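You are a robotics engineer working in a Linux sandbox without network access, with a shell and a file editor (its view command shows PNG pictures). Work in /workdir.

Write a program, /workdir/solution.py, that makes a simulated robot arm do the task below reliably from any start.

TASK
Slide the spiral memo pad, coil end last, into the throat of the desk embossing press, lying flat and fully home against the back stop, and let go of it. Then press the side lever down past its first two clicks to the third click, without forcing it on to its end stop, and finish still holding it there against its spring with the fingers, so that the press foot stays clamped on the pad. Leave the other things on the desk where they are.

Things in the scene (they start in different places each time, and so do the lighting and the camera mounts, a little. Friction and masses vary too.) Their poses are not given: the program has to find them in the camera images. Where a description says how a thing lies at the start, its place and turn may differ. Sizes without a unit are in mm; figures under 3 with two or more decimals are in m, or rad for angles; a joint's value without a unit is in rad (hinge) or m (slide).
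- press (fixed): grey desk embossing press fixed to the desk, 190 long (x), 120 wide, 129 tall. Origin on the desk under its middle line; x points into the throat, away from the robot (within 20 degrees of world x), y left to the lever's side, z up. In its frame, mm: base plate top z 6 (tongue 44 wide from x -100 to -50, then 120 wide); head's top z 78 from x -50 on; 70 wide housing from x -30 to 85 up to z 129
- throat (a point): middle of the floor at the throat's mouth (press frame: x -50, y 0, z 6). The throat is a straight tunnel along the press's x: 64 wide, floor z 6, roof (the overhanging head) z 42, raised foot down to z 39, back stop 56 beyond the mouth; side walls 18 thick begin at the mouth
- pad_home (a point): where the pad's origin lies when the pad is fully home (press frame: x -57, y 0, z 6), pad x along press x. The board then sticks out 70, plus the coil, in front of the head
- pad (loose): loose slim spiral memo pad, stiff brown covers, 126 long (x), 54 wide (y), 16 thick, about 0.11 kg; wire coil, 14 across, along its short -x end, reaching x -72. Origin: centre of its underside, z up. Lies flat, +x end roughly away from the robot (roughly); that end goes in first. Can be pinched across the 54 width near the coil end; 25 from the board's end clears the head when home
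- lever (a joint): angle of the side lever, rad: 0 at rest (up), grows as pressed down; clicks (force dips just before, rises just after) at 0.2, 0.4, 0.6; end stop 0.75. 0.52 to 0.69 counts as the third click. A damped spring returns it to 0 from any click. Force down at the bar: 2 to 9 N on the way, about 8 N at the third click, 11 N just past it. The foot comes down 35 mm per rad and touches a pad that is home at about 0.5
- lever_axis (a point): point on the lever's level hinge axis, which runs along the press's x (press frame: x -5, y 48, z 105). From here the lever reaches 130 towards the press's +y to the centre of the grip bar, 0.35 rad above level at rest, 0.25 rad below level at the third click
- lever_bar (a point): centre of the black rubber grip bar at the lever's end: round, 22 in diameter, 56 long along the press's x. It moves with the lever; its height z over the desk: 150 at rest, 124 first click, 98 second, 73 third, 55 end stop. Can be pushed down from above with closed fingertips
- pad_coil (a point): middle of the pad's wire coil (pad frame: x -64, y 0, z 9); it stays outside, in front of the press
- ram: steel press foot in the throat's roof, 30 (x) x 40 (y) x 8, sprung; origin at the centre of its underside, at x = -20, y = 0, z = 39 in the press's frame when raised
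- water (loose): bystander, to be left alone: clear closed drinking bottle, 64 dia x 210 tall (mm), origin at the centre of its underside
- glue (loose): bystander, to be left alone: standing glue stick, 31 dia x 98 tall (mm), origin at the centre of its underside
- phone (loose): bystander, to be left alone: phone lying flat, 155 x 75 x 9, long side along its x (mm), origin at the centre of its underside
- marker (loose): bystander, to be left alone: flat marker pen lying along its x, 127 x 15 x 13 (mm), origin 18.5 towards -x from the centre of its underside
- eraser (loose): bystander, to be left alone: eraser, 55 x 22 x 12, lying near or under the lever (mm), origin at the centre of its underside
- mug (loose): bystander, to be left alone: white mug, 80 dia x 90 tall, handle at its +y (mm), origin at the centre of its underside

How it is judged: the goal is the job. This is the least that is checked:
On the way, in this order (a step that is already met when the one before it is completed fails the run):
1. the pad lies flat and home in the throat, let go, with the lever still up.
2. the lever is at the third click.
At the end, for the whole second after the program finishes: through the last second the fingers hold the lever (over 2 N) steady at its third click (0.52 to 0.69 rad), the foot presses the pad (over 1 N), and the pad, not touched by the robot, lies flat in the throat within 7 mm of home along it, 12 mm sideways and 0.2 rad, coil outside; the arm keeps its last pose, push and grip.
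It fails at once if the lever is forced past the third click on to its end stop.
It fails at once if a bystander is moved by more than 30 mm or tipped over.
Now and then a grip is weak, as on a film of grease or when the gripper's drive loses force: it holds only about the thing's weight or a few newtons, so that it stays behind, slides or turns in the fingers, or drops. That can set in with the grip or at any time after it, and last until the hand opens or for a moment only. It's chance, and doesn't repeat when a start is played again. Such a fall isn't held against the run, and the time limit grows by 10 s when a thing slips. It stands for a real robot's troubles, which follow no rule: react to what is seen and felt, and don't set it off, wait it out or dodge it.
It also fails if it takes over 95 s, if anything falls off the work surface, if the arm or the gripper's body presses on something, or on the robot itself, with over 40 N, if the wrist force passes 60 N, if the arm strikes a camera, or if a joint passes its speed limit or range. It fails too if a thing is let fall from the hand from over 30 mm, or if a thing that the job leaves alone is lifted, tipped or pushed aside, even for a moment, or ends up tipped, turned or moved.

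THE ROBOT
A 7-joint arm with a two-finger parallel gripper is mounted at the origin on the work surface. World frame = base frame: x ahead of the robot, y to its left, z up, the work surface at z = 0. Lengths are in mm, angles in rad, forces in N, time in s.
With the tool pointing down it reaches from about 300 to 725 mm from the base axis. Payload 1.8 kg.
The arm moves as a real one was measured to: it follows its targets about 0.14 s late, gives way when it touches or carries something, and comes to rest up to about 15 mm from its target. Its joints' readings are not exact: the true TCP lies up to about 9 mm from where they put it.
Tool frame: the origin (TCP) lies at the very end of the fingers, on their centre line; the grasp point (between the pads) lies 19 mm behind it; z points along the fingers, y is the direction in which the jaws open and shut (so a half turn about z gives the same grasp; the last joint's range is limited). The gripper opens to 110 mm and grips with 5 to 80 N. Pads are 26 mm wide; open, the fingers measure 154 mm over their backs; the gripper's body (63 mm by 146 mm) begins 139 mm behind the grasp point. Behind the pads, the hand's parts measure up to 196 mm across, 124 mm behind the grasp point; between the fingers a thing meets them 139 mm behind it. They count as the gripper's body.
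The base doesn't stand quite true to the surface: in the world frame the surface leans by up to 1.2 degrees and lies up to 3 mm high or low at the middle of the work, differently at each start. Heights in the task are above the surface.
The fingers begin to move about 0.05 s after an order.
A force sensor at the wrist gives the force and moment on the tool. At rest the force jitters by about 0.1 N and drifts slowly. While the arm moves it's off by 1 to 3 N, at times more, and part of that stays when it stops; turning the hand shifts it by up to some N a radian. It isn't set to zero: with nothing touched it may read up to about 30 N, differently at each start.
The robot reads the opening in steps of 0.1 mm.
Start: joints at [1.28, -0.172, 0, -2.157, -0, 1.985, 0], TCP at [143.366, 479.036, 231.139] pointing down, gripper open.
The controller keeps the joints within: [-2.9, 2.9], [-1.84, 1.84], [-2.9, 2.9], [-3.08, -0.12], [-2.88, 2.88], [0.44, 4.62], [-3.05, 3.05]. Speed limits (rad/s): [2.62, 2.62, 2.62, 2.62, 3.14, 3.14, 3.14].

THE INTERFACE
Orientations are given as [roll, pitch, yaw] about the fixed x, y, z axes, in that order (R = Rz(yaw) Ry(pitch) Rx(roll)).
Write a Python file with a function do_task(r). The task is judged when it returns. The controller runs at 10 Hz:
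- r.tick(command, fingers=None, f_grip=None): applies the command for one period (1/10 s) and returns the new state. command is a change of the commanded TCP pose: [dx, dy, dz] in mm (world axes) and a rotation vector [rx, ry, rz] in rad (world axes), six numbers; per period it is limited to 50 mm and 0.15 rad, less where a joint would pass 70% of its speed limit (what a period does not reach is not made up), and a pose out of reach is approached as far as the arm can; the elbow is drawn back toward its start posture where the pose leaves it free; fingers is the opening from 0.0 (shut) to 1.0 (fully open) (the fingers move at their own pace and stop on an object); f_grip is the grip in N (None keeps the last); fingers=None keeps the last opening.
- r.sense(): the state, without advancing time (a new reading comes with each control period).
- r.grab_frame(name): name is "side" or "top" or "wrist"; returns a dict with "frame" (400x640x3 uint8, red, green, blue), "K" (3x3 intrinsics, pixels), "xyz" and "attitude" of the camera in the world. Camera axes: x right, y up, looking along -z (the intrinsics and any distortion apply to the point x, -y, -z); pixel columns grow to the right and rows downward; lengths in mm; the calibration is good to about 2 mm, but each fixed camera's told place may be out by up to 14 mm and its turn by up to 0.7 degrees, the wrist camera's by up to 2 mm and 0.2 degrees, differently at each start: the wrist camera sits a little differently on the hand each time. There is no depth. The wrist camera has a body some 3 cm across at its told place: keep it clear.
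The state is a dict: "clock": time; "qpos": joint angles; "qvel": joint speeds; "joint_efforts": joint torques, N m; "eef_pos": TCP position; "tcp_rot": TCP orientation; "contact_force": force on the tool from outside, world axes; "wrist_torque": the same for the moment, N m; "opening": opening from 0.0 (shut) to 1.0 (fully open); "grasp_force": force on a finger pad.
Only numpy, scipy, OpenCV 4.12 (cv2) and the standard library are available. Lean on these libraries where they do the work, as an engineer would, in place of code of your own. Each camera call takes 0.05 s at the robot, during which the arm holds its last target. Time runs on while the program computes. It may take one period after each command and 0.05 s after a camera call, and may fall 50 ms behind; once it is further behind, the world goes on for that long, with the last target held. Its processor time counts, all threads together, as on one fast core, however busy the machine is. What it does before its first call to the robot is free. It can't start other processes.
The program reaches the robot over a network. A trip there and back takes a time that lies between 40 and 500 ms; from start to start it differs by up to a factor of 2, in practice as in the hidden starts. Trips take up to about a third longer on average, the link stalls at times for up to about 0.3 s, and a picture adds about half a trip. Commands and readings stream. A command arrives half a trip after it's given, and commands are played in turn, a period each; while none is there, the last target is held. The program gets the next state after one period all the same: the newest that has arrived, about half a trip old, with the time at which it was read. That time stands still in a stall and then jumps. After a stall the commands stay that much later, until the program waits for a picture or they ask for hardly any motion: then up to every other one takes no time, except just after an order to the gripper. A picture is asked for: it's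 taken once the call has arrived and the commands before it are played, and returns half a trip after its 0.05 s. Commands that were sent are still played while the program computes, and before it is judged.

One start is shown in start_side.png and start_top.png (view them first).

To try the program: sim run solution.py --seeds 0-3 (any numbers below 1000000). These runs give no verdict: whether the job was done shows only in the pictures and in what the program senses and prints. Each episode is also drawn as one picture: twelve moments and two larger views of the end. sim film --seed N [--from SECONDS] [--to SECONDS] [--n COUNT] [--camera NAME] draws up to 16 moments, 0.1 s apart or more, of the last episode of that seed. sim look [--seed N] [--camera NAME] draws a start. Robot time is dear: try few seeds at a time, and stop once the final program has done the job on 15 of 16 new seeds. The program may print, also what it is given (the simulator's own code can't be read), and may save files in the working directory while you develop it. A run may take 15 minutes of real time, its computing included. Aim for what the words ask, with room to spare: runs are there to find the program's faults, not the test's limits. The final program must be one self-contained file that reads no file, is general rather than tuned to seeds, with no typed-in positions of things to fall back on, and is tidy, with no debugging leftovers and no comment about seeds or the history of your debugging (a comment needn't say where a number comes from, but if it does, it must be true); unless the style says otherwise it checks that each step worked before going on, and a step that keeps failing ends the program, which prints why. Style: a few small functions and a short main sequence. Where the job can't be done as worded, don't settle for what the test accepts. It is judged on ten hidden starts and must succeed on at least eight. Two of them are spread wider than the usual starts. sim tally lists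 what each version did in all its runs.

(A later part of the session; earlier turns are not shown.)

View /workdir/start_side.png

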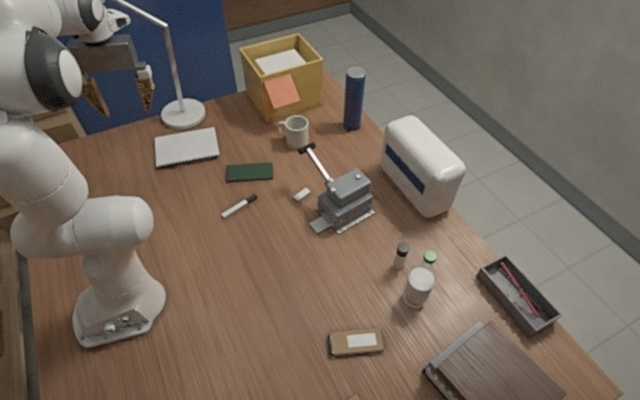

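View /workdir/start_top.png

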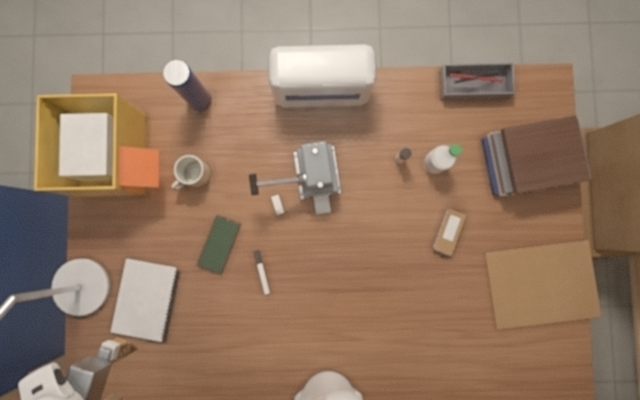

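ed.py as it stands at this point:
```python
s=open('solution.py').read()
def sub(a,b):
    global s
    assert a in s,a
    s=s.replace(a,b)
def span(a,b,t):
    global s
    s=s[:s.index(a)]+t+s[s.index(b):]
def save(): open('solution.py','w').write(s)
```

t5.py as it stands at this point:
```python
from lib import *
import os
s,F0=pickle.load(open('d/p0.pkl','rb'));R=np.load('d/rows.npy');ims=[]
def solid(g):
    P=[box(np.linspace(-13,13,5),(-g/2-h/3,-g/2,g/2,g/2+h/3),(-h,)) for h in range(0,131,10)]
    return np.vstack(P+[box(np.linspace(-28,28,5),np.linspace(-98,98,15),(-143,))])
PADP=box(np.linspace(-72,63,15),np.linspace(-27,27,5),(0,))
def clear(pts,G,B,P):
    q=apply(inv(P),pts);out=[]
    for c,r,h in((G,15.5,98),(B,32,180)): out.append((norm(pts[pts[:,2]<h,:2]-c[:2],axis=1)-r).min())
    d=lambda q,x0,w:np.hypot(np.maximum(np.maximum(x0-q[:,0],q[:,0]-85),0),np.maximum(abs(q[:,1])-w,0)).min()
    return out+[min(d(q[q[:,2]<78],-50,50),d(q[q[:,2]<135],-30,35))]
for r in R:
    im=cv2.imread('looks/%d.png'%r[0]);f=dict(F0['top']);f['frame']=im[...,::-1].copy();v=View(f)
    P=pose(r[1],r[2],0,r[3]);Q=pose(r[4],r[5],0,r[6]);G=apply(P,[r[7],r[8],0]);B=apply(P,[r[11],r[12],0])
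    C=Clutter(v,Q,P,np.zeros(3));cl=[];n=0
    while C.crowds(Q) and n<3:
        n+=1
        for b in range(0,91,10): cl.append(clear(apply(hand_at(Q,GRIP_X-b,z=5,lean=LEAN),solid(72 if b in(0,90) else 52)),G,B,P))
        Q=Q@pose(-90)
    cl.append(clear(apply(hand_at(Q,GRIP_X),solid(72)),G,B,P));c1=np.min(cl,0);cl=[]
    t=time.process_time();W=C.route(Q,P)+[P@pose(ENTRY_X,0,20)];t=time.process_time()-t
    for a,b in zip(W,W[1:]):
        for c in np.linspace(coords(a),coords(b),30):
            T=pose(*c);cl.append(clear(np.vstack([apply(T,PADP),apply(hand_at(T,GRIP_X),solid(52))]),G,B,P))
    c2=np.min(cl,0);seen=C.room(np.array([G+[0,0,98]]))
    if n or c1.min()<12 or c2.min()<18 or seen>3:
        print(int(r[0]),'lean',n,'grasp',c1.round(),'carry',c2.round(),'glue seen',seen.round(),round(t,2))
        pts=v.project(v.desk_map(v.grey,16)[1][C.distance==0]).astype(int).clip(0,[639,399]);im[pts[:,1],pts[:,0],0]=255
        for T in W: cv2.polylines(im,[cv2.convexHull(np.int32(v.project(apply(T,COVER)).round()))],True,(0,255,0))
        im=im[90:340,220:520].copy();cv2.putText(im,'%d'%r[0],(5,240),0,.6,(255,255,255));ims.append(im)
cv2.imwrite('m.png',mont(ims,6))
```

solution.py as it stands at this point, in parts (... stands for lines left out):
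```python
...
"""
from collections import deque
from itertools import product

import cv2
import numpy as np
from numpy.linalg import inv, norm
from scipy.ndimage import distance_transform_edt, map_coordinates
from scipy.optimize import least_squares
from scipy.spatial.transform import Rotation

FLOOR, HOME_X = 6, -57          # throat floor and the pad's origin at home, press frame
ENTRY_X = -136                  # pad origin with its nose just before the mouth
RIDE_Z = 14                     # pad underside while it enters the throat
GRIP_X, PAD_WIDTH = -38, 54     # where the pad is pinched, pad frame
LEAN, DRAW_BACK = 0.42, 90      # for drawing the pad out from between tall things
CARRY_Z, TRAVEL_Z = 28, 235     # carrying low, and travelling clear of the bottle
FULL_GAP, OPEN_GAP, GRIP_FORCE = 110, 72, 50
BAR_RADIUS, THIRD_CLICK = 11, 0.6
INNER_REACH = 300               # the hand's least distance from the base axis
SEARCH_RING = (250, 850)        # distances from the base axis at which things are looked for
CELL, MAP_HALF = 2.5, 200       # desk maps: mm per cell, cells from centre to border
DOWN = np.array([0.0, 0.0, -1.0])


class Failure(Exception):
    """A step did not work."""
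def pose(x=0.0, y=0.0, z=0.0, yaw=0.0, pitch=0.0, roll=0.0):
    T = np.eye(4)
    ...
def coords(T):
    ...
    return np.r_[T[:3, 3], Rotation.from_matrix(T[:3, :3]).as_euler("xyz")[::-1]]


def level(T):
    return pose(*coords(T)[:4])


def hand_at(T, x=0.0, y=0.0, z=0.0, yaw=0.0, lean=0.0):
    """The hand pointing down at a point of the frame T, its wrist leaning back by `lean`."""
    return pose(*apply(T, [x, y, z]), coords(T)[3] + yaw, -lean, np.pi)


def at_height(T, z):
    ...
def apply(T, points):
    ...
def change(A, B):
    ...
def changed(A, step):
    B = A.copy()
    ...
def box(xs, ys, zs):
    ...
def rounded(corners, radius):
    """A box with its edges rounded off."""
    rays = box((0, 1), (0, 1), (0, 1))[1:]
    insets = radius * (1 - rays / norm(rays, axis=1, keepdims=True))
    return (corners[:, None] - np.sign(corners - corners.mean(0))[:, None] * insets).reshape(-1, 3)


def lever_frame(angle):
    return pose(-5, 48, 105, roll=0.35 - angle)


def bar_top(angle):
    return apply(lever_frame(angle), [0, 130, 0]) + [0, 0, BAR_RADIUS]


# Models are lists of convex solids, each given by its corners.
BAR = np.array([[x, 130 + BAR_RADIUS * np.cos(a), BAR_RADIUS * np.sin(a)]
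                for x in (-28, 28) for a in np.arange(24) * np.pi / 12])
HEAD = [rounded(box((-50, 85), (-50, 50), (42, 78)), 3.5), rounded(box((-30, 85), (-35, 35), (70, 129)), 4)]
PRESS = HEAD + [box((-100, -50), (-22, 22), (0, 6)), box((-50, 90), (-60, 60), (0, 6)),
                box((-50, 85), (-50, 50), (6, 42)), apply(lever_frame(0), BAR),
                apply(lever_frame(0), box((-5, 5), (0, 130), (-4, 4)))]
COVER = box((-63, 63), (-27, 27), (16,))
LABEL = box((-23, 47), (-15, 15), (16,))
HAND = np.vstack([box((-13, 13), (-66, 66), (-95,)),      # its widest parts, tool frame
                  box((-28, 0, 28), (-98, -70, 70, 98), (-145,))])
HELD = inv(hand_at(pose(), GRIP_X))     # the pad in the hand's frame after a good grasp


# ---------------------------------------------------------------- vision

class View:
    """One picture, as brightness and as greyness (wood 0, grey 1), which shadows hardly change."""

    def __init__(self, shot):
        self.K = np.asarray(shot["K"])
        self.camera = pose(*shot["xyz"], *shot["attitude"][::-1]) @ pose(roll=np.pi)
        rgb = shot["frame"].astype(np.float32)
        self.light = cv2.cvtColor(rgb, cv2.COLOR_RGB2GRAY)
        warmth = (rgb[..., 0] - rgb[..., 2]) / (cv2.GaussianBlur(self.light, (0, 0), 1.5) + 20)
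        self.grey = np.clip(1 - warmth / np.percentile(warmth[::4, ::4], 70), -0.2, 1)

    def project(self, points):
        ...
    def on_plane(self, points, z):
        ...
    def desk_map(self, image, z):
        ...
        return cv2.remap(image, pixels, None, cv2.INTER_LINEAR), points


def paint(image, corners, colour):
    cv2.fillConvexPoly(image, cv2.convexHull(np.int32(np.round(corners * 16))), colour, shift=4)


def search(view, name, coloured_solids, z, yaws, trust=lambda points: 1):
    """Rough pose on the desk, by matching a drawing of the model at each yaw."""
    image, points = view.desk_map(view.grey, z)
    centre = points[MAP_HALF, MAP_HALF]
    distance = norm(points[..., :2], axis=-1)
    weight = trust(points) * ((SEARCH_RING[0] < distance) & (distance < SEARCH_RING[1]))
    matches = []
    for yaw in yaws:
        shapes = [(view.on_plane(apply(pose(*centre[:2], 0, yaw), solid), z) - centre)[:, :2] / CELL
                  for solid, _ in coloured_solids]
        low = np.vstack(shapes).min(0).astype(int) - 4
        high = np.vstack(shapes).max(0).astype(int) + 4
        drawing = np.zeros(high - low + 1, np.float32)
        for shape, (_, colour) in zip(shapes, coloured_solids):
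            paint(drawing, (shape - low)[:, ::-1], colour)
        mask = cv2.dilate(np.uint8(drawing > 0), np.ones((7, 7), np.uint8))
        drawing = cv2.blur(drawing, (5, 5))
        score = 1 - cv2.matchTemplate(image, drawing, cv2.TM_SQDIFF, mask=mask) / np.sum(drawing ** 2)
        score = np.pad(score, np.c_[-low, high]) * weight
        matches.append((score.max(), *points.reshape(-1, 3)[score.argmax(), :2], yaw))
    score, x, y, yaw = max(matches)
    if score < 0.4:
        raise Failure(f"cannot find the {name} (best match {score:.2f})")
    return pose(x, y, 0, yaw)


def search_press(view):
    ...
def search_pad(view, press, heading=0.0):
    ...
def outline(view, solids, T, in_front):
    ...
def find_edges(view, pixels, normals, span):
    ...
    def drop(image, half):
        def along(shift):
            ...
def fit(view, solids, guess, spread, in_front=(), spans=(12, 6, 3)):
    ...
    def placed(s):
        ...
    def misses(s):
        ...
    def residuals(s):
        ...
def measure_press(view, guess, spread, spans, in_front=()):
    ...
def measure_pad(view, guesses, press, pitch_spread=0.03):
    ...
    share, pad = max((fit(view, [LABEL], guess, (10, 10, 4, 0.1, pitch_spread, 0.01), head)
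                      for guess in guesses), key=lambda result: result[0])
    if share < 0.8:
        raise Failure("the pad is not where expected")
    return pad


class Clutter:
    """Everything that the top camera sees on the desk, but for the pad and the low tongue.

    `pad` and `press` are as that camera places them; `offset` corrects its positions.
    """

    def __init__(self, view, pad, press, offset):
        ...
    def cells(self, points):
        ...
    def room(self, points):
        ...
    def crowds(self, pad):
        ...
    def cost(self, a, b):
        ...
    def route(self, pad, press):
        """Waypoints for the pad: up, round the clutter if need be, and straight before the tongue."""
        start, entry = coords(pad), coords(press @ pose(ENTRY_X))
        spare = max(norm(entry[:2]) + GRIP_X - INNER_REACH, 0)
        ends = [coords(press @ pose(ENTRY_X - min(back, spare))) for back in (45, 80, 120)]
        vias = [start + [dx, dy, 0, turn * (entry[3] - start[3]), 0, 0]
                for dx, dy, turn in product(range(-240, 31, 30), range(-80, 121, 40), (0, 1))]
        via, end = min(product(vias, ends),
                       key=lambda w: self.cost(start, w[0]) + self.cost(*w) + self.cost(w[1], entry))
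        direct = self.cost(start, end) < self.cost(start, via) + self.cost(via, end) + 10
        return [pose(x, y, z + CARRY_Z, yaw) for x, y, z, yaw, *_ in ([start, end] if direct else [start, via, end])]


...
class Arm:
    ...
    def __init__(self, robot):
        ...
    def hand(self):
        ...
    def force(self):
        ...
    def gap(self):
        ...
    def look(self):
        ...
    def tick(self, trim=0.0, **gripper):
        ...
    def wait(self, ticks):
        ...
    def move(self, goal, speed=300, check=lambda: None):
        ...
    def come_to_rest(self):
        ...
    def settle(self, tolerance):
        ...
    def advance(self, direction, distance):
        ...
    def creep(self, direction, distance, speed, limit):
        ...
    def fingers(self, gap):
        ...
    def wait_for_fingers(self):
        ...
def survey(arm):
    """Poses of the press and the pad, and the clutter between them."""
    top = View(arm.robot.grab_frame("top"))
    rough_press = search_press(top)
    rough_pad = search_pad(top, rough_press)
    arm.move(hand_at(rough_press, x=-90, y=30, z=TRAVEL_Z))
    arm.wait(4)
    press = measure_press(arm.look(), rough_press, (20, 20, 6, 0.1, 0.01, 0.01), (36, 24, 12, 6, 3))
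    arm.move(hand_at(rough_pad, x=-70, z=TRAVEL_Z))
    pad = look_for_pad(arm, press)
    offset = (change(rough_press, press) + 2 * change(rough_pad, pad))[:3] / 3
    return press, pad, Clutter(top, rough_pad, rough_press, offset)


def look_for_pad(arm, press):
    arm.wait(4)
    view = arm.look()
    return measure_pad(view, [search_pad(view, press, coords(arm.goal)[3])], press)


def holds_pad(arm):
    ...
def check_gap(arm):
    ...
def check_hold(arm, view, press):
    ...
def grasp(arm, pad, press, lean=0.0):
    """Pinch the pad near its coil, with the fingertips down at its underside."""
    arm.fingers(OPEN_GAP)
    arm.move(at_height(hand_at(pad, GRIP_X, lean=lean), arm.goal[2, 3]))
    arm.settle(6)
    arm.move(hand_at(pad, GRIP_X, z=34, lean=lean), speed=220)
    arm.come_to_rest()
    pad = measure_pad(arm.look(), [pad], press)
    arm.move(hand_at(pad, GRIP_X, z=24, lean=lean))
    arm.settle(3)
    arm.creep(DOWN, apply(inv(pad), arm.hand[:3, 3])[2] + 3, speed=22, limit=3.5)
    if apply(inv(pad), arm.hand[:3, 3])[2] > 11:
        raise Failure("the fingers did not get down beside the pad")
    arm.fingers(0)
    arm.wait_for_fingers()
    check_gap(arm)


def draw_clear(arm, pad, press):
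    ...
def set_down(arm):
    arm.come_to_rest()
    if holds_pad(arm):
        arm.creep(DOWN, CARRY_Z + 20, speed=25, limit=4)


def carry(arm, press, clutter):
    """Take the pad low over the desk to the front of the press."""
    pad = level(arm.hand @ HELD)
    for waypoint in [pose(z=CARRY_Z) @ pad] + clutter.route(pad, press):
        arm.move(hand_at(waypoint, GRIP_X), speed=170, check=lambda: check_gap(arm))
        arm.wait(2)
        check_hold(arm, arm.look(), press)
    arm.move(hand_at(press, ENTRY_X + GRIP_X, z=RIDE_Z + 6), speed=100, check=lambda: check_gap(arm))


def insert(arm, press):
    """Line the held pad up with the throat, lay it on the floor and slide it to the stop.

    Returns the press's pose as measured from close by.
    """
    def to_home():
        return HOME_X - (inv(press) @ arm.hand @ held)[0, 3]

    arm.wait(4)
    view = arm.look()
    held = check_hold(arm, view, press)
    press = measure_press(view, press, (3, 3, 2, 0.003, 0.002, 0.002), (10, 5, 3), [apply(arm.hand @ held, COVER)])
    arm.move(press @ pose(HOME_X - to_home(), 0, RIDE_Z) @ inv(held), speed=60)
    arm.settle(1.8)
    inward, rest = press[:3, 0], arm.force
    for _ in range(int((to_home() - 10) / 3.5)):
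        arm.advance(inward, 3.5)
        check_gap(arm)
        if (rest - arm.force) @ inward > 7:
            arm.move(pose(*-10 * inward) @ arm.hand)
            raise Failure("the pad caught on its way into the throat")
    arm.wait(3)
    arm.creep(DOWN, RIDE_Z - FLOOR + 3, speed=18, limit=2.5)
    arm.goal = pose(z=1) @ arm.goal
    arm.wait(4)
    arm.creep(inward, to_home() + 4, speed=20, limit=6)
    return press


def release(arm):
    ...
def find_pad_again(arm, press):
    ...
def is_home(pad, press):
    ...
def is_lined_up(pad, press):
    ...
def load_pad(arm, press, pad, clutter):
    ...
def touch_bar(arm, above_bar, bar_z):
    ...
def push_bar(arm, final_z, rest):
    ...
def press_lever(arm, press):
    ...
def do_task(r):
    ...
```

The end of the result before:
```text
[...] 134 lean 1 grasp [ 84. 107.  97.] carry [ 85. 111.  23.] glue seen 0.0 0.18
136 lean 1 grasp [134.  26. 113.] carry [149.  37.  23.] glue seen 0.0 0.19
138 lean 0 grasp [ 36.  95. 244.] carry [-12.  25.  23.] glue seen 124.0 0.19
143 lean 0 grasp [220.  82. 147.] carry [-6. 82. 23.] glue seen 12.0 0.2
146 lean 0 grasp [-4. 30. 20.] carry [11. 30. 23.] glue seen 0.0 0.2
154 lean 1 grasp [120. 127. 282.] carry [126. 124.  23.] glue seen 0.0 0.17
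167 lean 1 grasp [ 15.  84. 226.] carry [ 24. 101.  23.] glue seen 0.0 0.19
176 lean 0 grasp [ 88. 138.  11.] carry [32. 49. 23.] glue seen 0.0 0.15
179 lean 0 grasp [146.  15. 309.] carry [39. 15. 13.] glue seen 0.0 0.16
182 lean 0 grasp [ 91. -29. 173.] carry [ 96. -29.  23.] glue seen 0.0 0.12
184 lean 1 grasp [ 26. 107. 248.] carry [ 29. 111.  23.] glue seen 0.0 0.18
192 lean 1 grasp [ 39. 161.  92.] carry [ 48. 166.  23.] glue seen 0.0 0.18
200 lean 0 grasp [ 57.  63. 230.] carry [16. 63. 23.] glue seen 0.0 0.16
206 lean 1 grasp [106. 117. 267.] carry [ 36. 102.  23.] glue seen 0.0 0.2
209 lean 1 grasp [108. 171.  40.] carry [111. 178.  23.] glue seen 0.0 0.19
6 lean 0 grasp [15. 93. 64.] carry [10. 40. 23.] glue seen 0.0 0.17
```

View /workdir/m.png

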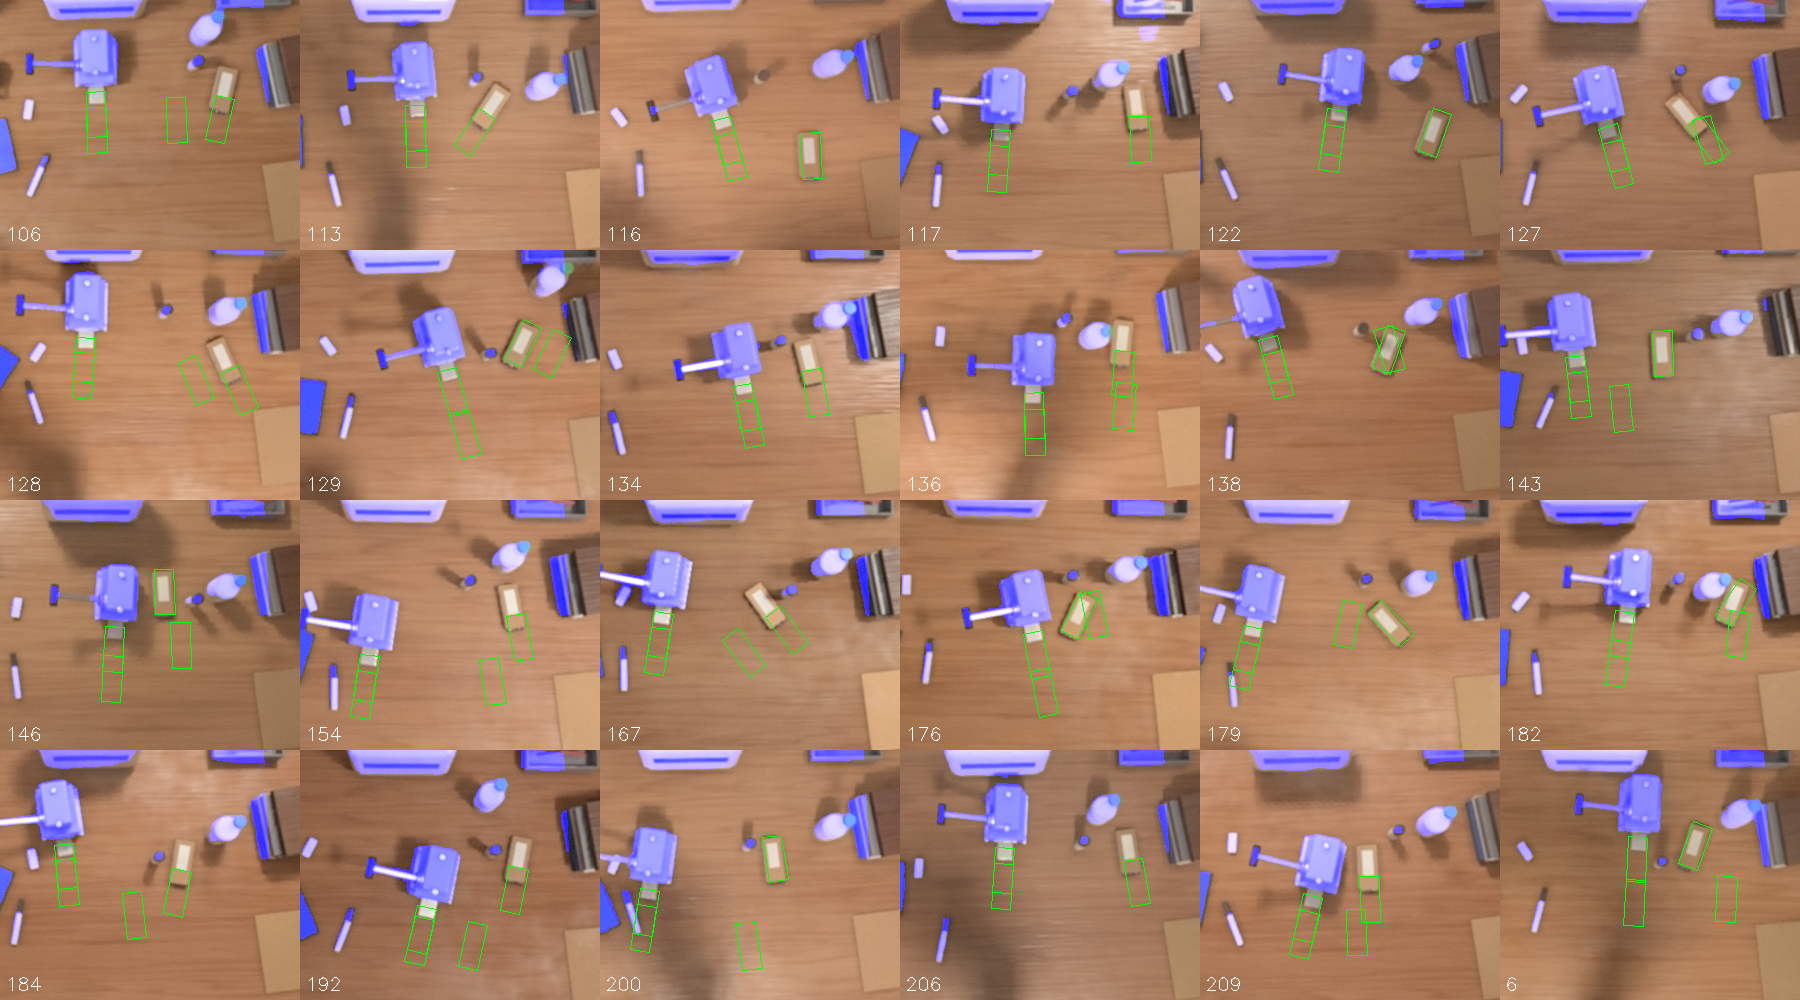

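```bash
cd /workdir; python3 - <<'E'
from ed import *
span("HAND = np.vstack","HELD = inv","")
sub('''def lever_frame''','''def hand_shape(gap):
    """Points on the backs of the fingers and on the hand's widest part, tool frame."""
    return np.vstack([box((-13, 0, 13), (-gap / 2 - 30, gap / 2 + 30), (-90,)),
                      box((-28, 0, 28), (-98, -65, 65, 98), (-143,))])


def lever_frame''')
sub('''# the pad in the hand's frame after a good grasp
''','''# the pad in the hand's frame after a good grasp
CARRIED = np.vstack([[GRIP_X, 0, 0], box(np.linspace(-72, 63, 5), (-27, 27), (0,)),
                     apply(inv(HELD), hand_shape(PAD_WIDTH))])
''')
span("class Clutter","    def route",'''def find_caps(view, image, z, allowed):
    """World x, y of the most distinct round spots, some 30 mm across, at the height z."""
    image, points = view.desk_map(image, z)
    smooth = cv2.GaussianBlur(image, (0, 0), 11 / CELL)
    xx, xy, yy = (cv2.Sobel(smooth, cv2.CV_32F, 2 - n, n) for n in range(3))
    spot = -(xx + yy) - np.hypot(xx - yy, 2 * xy)
    spot *= (spot == cv2.dilate(spot, np.ones((9, 9), np.uint8))) & in_search_ring(points) & allowed(points)
    return points[spot > 0.75 * spot.max()][:, :2]


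def find_standing_things(view, press):
    """Posts (x, y, radius, height) for the bottle's green cap and the glue stick's black one."""
    def off_press(points):
        x, y, _ = np.moveaxis(apply(inv(press), points), -1, 0)
        return (y < -70) | ((x < -105) & (y < 0))

    bottles = find_caps(view, view.green, 205, off_press)
    sticks = find_caps(view, np.minimum(view.grey, 0.6) - 2 * np.minimum(view.light / np.median(view.light), 1),
                       88, off_press)
    return np.array([[*xy, 32, 210] for xy in bottles] + [[*xy, 16, 98] for xy in sticks]).reshape(-1, 4)


# ---------------------------------------------------------------- planning

class Clutter:
    """The standing things and the press's body, as upright posts."""

    def __init__(self, posts, press):
        body = apply(press, box((-30, 0, 35, 70), (-30, 0, 30), (0,)))
        self.posts = np.vstack([posts, [[x, y, 25, 110] for x, y, _ in body]])

    def room(self, points):
        """How far a set of points, with heights above the desk, stays from the posts."""
        x, y, radius, height = self.posts.T
        gaps = np.hypot(points[..., :1] - x, points[..., 1:2] - y) - radius
        return np.where(points[..., 2:] < height, gaps, np.inf).min((-2, -1))

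    def crowds(self, pad):
        """Whether the hand has to lean back to get at the pad, and is far enough out to do so."""
        upright, leaning = (self.room(apply(at_height(hand_at(pad, GRIP_X, lean=lean), 0), hand_shape(OPEN_GAP)))
                            for lean in (0, LEAN))
        return upright < min(14, leaning - 4) and norm(pad[:2, 3]) > 560

    def cost(self, a, b):
        """Length of a carry between two pad coords, weighted up where pad or hand come close."""
        x, y, _, yaw = np.linspace(a[:4], b[:4], 20).T[..., None]
        swept = x + 1j * y + np.exp(1j * yaw) * (CARRIED[:, 0] + 1j * CARRIED[:, 1])
        room = self.room(np.dstack(np.broadcast_arrays(swept.real, swept.imag, CARRIED[:, 2])))
        room = np.minimum(room, 45 + 3 * (abs(swept[:, 0]) - INNER_REACH))
        return abs(swept[-1] - swept[0]).max() * np.mean(1 + (np.maximum(55 - room, 0) / 12) ** 4)

''')
sub('''        via, end = min(product(vias, ends),
                       key=lambda w: self.cost(start, w[0]) + self.cost(*w) + self.cost(w[1], entry))
''','''        costs = (np.array([[self.cost(start, via)] for via in vias]) + [self.cost(end, entry) for end in ends]
                 + [[self.cost(via, end) for end in ends] for via in vias])
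        via, end = list(product(vias, ends))[costs.argmin()]
''')
sub('''        warmth = (rgb''','''        self.green = np.maximum(rgb[..., 1] - np.maximum(rgb[..., 0], rgb[..., 2]), 0)
        warmth = (rgb''')
sub("as brightness and as greyness","as brightness, greenness and greyness")
sub('''    distance = norm(points[..., :2], axis=-1)
    weight = trust(points) * ((SEARCH_RING[0] < distance) & (distance < SEARCH_RING[1]))
''','''    weight = trust(points) * in_search_ring(points)
''')
sub('''def search(view''','''def in_search_ring(points):
    distance = norm(points[..., :2], axis=-1)
    return (SEARCH_RING[0] < distance) & (distance < SEARCH_RING[1])


def search(view''')
sub("SEARCH_RING = (250, 850)","SEARCH_RING = (250, 820)")
sub('''    offset = (change(rough_press, press) + 2 * change(rough_pad, pad))[:3] / 3
    return press, pad, Clutter(top, rough_pad, rough_press, offset)''','''    posts = find_standing_things(top, rough_press)
    posts[:, :2] += (change(rough_press, press) + change(rough_pad, pad))[:2] / 2    # the top camera's error
    return press, pad, Clutter(posts, press)''')
sub("import distance_transform_edt, map","import map")
sub("[pose(z=CARRY_Z) @ pad] + clutter.route(pad, press)","clutter.route(arm.hand @ HELD, press)")
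sub("    pad = level(arm.hand @ HELD)\n","")
span("def level","def hand_at","")
sub("RIDE_Z = 14                     # pad underside while it enters the throat","SLOPE = 0.1                     # the pad comes down this ramp as it enters the throat")
sub("z=RIDE_Z + 6)","z=CARRY_Z - 2)")
sub('''    arm.move(press @ pose(HOME_X - to_home(), 0, RIDE_Z) @ inv(held), speed=60)''','''    arm.move(press @ pose(HOME_X - to_home(), 0, FLOOR + 4.5 + SLOPE * to_home()) @ inv(held), speed=60)''')
sub("arm.advance(inward, 3.5)","arm.advance((press @ pose(pitch=SLOPE))[:3, 0], 3.5)")
sub("RIDE_Z - FLOOR + 3","10")
sub("    arm.wait(4)\n    view = arm.look()\n    held","    arm.come_to_rest()\n    view = arm.look()\n    held")
save()
t=open('t5.py').read()
t=t.replace("C=Clutter(v,Q,P,np.zeros(3))","po=find_standing_things(v,P);C=Clutter(po,P)").replace("G+[0,0,98]","G+[0,0,90]").replace("seen>3","seen>-3 or len(po)!=2")
t=t.replace("        pts=v.project(v.desk_map(v.grey,16)[1][C.distance==0]).astype(int).clip(0,[639,399]);im[pts[:,1],pts[:,0],0]=255","        for x,y,rr,h in po: cv2.circle(im,tuple(v.project([x,y,h]).round().astype(int)),int(rr/2),(255,0,0))")
open('t5.py','w').write(t)
E
python3 t5.py
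```

View /workdir/m.png

```text
100 lean 0 grasp [164.  75. 249.] carry [72. 75. 23.] glue seen -11.0 0.09
101 lean 0 grasp [182. 161.  99.] carry [ 91. 116.  23.] glue seen -12.0 0.06
102 lean 0 grasp [118. 145.  18.] carry [30. 85. 23.] glue seen 85.0 0.08
104 lean 0 grasp [262. 255. 265.] carry [155. 212.  23.] glue seen -11.0 0.06
106 lean 0 grasp [ 61. 116. 250.] carry [47. 72. 23.] glue seen -10.0 0.07
109 lean 0 grasp [249. 242. 290.] carry [165. 169.  23.] glue seen -13.0 0.08
110 lean 0 grasp [109. 111. 291.] carry [47. 39. 23.] glue seen 130.0 0.08
111 lean 1 grasp [149.  87. 341.] carry [152.  47.  23.] glue seen -13.0 0.08
113 lean 0 grasp [42. 92. 96.] carry [43. 39. 23.] glue seen -11.0 0.08
116 lean 0 grasp [237. 224. 221.] carry [122. 153.  23.] glue seen -13.0 0.08
117 lean 0 grasp [127.  61. 268.] carry [82. 31. 23.] glue seen -8.0 0.07
120 lean 0 grasp [174. 212. 269.] carry [ 92. 160.  23.] glue seen -13.0 0.07
122 lean 0 grasp [172. 115. 174.] carry [-8. 89. 23.] glue seen 11.0 0.08
124 lean 0 grasp [130. 143. 162.] carry [ 85. 143.  23.] glue seen 121.0 0.08
127 lean 1 grasp [117.  36. 174.] carry [114.  48.  23.] glue seen -10.0 0.08
129 lean 0 grasp [ 10. 156.  97.] carry [20. 83. 23.] glue seen -13.0 0.08
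131 lean 0 grasp [260. 271. 171.] carry [170. 202.  23.] glue seen -13.0 0.08
132 lean 0 grasp [ 75.  91. 155.] carry [36. 91. 23.] glue seen -13.0 0.09
134 lean 0 grasp [72. 85. 89.] carry [42. 33. 23.] glue seen -12.0 0.09
135 lean 0 grasp [ 79. 116. 100.] carry [52. 50. 23.] glue seen -13.0 0.08
136 lean 1 grasp [134.  26. 113.] carry [149.  37.  23.] glue seen -10.0 0.06
143 lean 0 grasp [220.  82. 147.] carry [-6. 82. 23.] glue seen 113.0 0.08
145 lean 0 grasp [165. 232. 212.] carry [ 55. 148.  23.] glue seen -13.0 0.09
146 lean 1 grasp [17. 65. 26.] carry [35. 90. 23.] glue seen -13.0 0.07
147 lean 0 grasp [112. 175. 194.] carry [129. 175.  23.] glue seen 89.0 0.08
148 lean 0 grasp [291. 122. 132.] carry [203.  49.  23.] glue seen 116.0 0.08
149 lean 0 grasp [271. 234. 212.] carry [181. 201.  23.] glue seen -15.0 0.07
153 lean 0 grasp [113. 142.  80.] carry [ 37. 104.  23.] glue seen -13.0 0.08
154 lean 0 grasp [102. 107. 276.] carry [71. 34. 23.] glue seen -13.0 0.06
155 lean 0 grasp [183. 229. 294.] carry [ 92. 156.  23.] glue seen -11.0 0.08
156 lean 0 grasp [127. 162.  87.] carry [46. 89. 23.] glue seen 64.0 0.09
160 lean 0 grasp [133.  53. 210.] carry [75. 53. 23.] glue seen -10.0 0.08
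164 lean 0 grasp [113. 169.  34.] carry [ 74. 160.  23.] glue seen -7.0 0.08
167 lean 0 grasp [  0.  69. 209.] carry [ 7. 69. 23.] glue seen 105.0 0.08
168 lean 0 grasp [ 49. 103.  69.] carry [39. 49. 23.] glue seen -15.0 0.09
169 lean 0 grasp [172. 175.  91.] carry [ 83. 150.  23.] glue seen -13.0 0.08
170 lean 0 grasp [ 84. 128. 129.] carry [ 81. 128.  23.] glue seen 88.0 0.07
173 lean 0 grasp [147. 201. 291.] carry [ 75. 131.  23.] glue seen 96.0 0.08
176 lean 0 grasp [ 88. 138.  11.] carry [33. 67. 23.] glue seen 75.0 0.08
178 lean 0 grasp [ 91. 143. 103.] carry [ 74. 143.  23.] glue seen 109.0 0.08
179 lean 0 grasp [146.  15. 309.] carry [58. 15. 23.] glue seen -13.0 0.09
181 lean 0 grasp [125.  98. 116.] carry [62. 98. 23.] glue seen -15.0 0.08
182 lean 1 grasp [ 90.  16. 128.] carry [86. 29. 23.] glue seen 67.0 0.07
184 lean 1 grasp [ 26. 107. 248.] carry [ 37. 111.  23.] glue seen -12.0 0.08
185 lean 0 grasp [307. 219. 279.] carry [193. 158.  23.] glue seen -12.0 0.07
186 lean 0 grasp [148. 180. 109.] carry [ 77. 107.  23.] glue seen -13.0 0.08
187 lean 0 grasp [210. 112. 290.] carry [199.  68.  23.] glue seen -12.0 0.07
189 lean 0 grasp [103.  44. 171.] carry [121.  43.  23.] glue seen -10.0 0.09
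191 lean 0 grasp [149.  83. 247.] carry [62. 83. 23.] glue seen -13.0 0.08
192 lean 0 grasp [ 16. 125. 110.] carry [28. 96. 23.] glue seen 95.0 0.08
193 lean 0 grasp [129. 140.  65.] carry [ 40. 119.  23.] glue seen -12.0 0.09
194 lean 0 grasp [ 73.  84. 169.] carry [67. 47. 23.] glue seen -13.0 0.08
196 lean 0 grasp [131.  96.  93.] carry [43. 33. 23.] glue seen -13.0 0.08
197 lean 0 grasp [202. 257. 122.] carry [116. 199.  23.] glue seen -10.0 0.08
199 lean 0 grasp [187. 166. 323.] carry [115. 154.  23.] glue seen -13.0 0.08
201 lean 0 grasp [ 87. 116. 250.] carry [46. 55. 23.] glue seen -13.0 0.08
202 lean 0 grasp [157. 169. 239.] carry [ 59. 133.  23.] glue seen -13.0 0.08
203 lean 0 grasp [ 66. 148.  74.] carry [ 42. 129.  23.] glue seen -13.0 0.08
205 lean 0 grasp [290. 304. 143.] carry [179. 206.  23.] glue seen 54.0 0.07
206 lean 1 grasp [106. 117. 267.] carry [ 57. 118.  23.] glue seen -13.0 0.08
207 lean 0 grasp [147.  77. 324.] carry [130.  38.  23.] glue seen -12.0 0.09
208 lean 0 grasp [193. 166. 249.] carry [103. 139.  23.] glue seen -13.0 0.08
214 lean 0 grasp [175. 227. 141.] carry [ 98. 154.  23.] glue seen -9.0 0.08
217 lean 0 grasp [ 94. 116. 137.] carry [114. 116.  23.] glue seen 59.0 0.08
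6 lean 0 grasp [15. 93. 64.] carry [10. 40. 23.] glue seen -13.0 0.08
```

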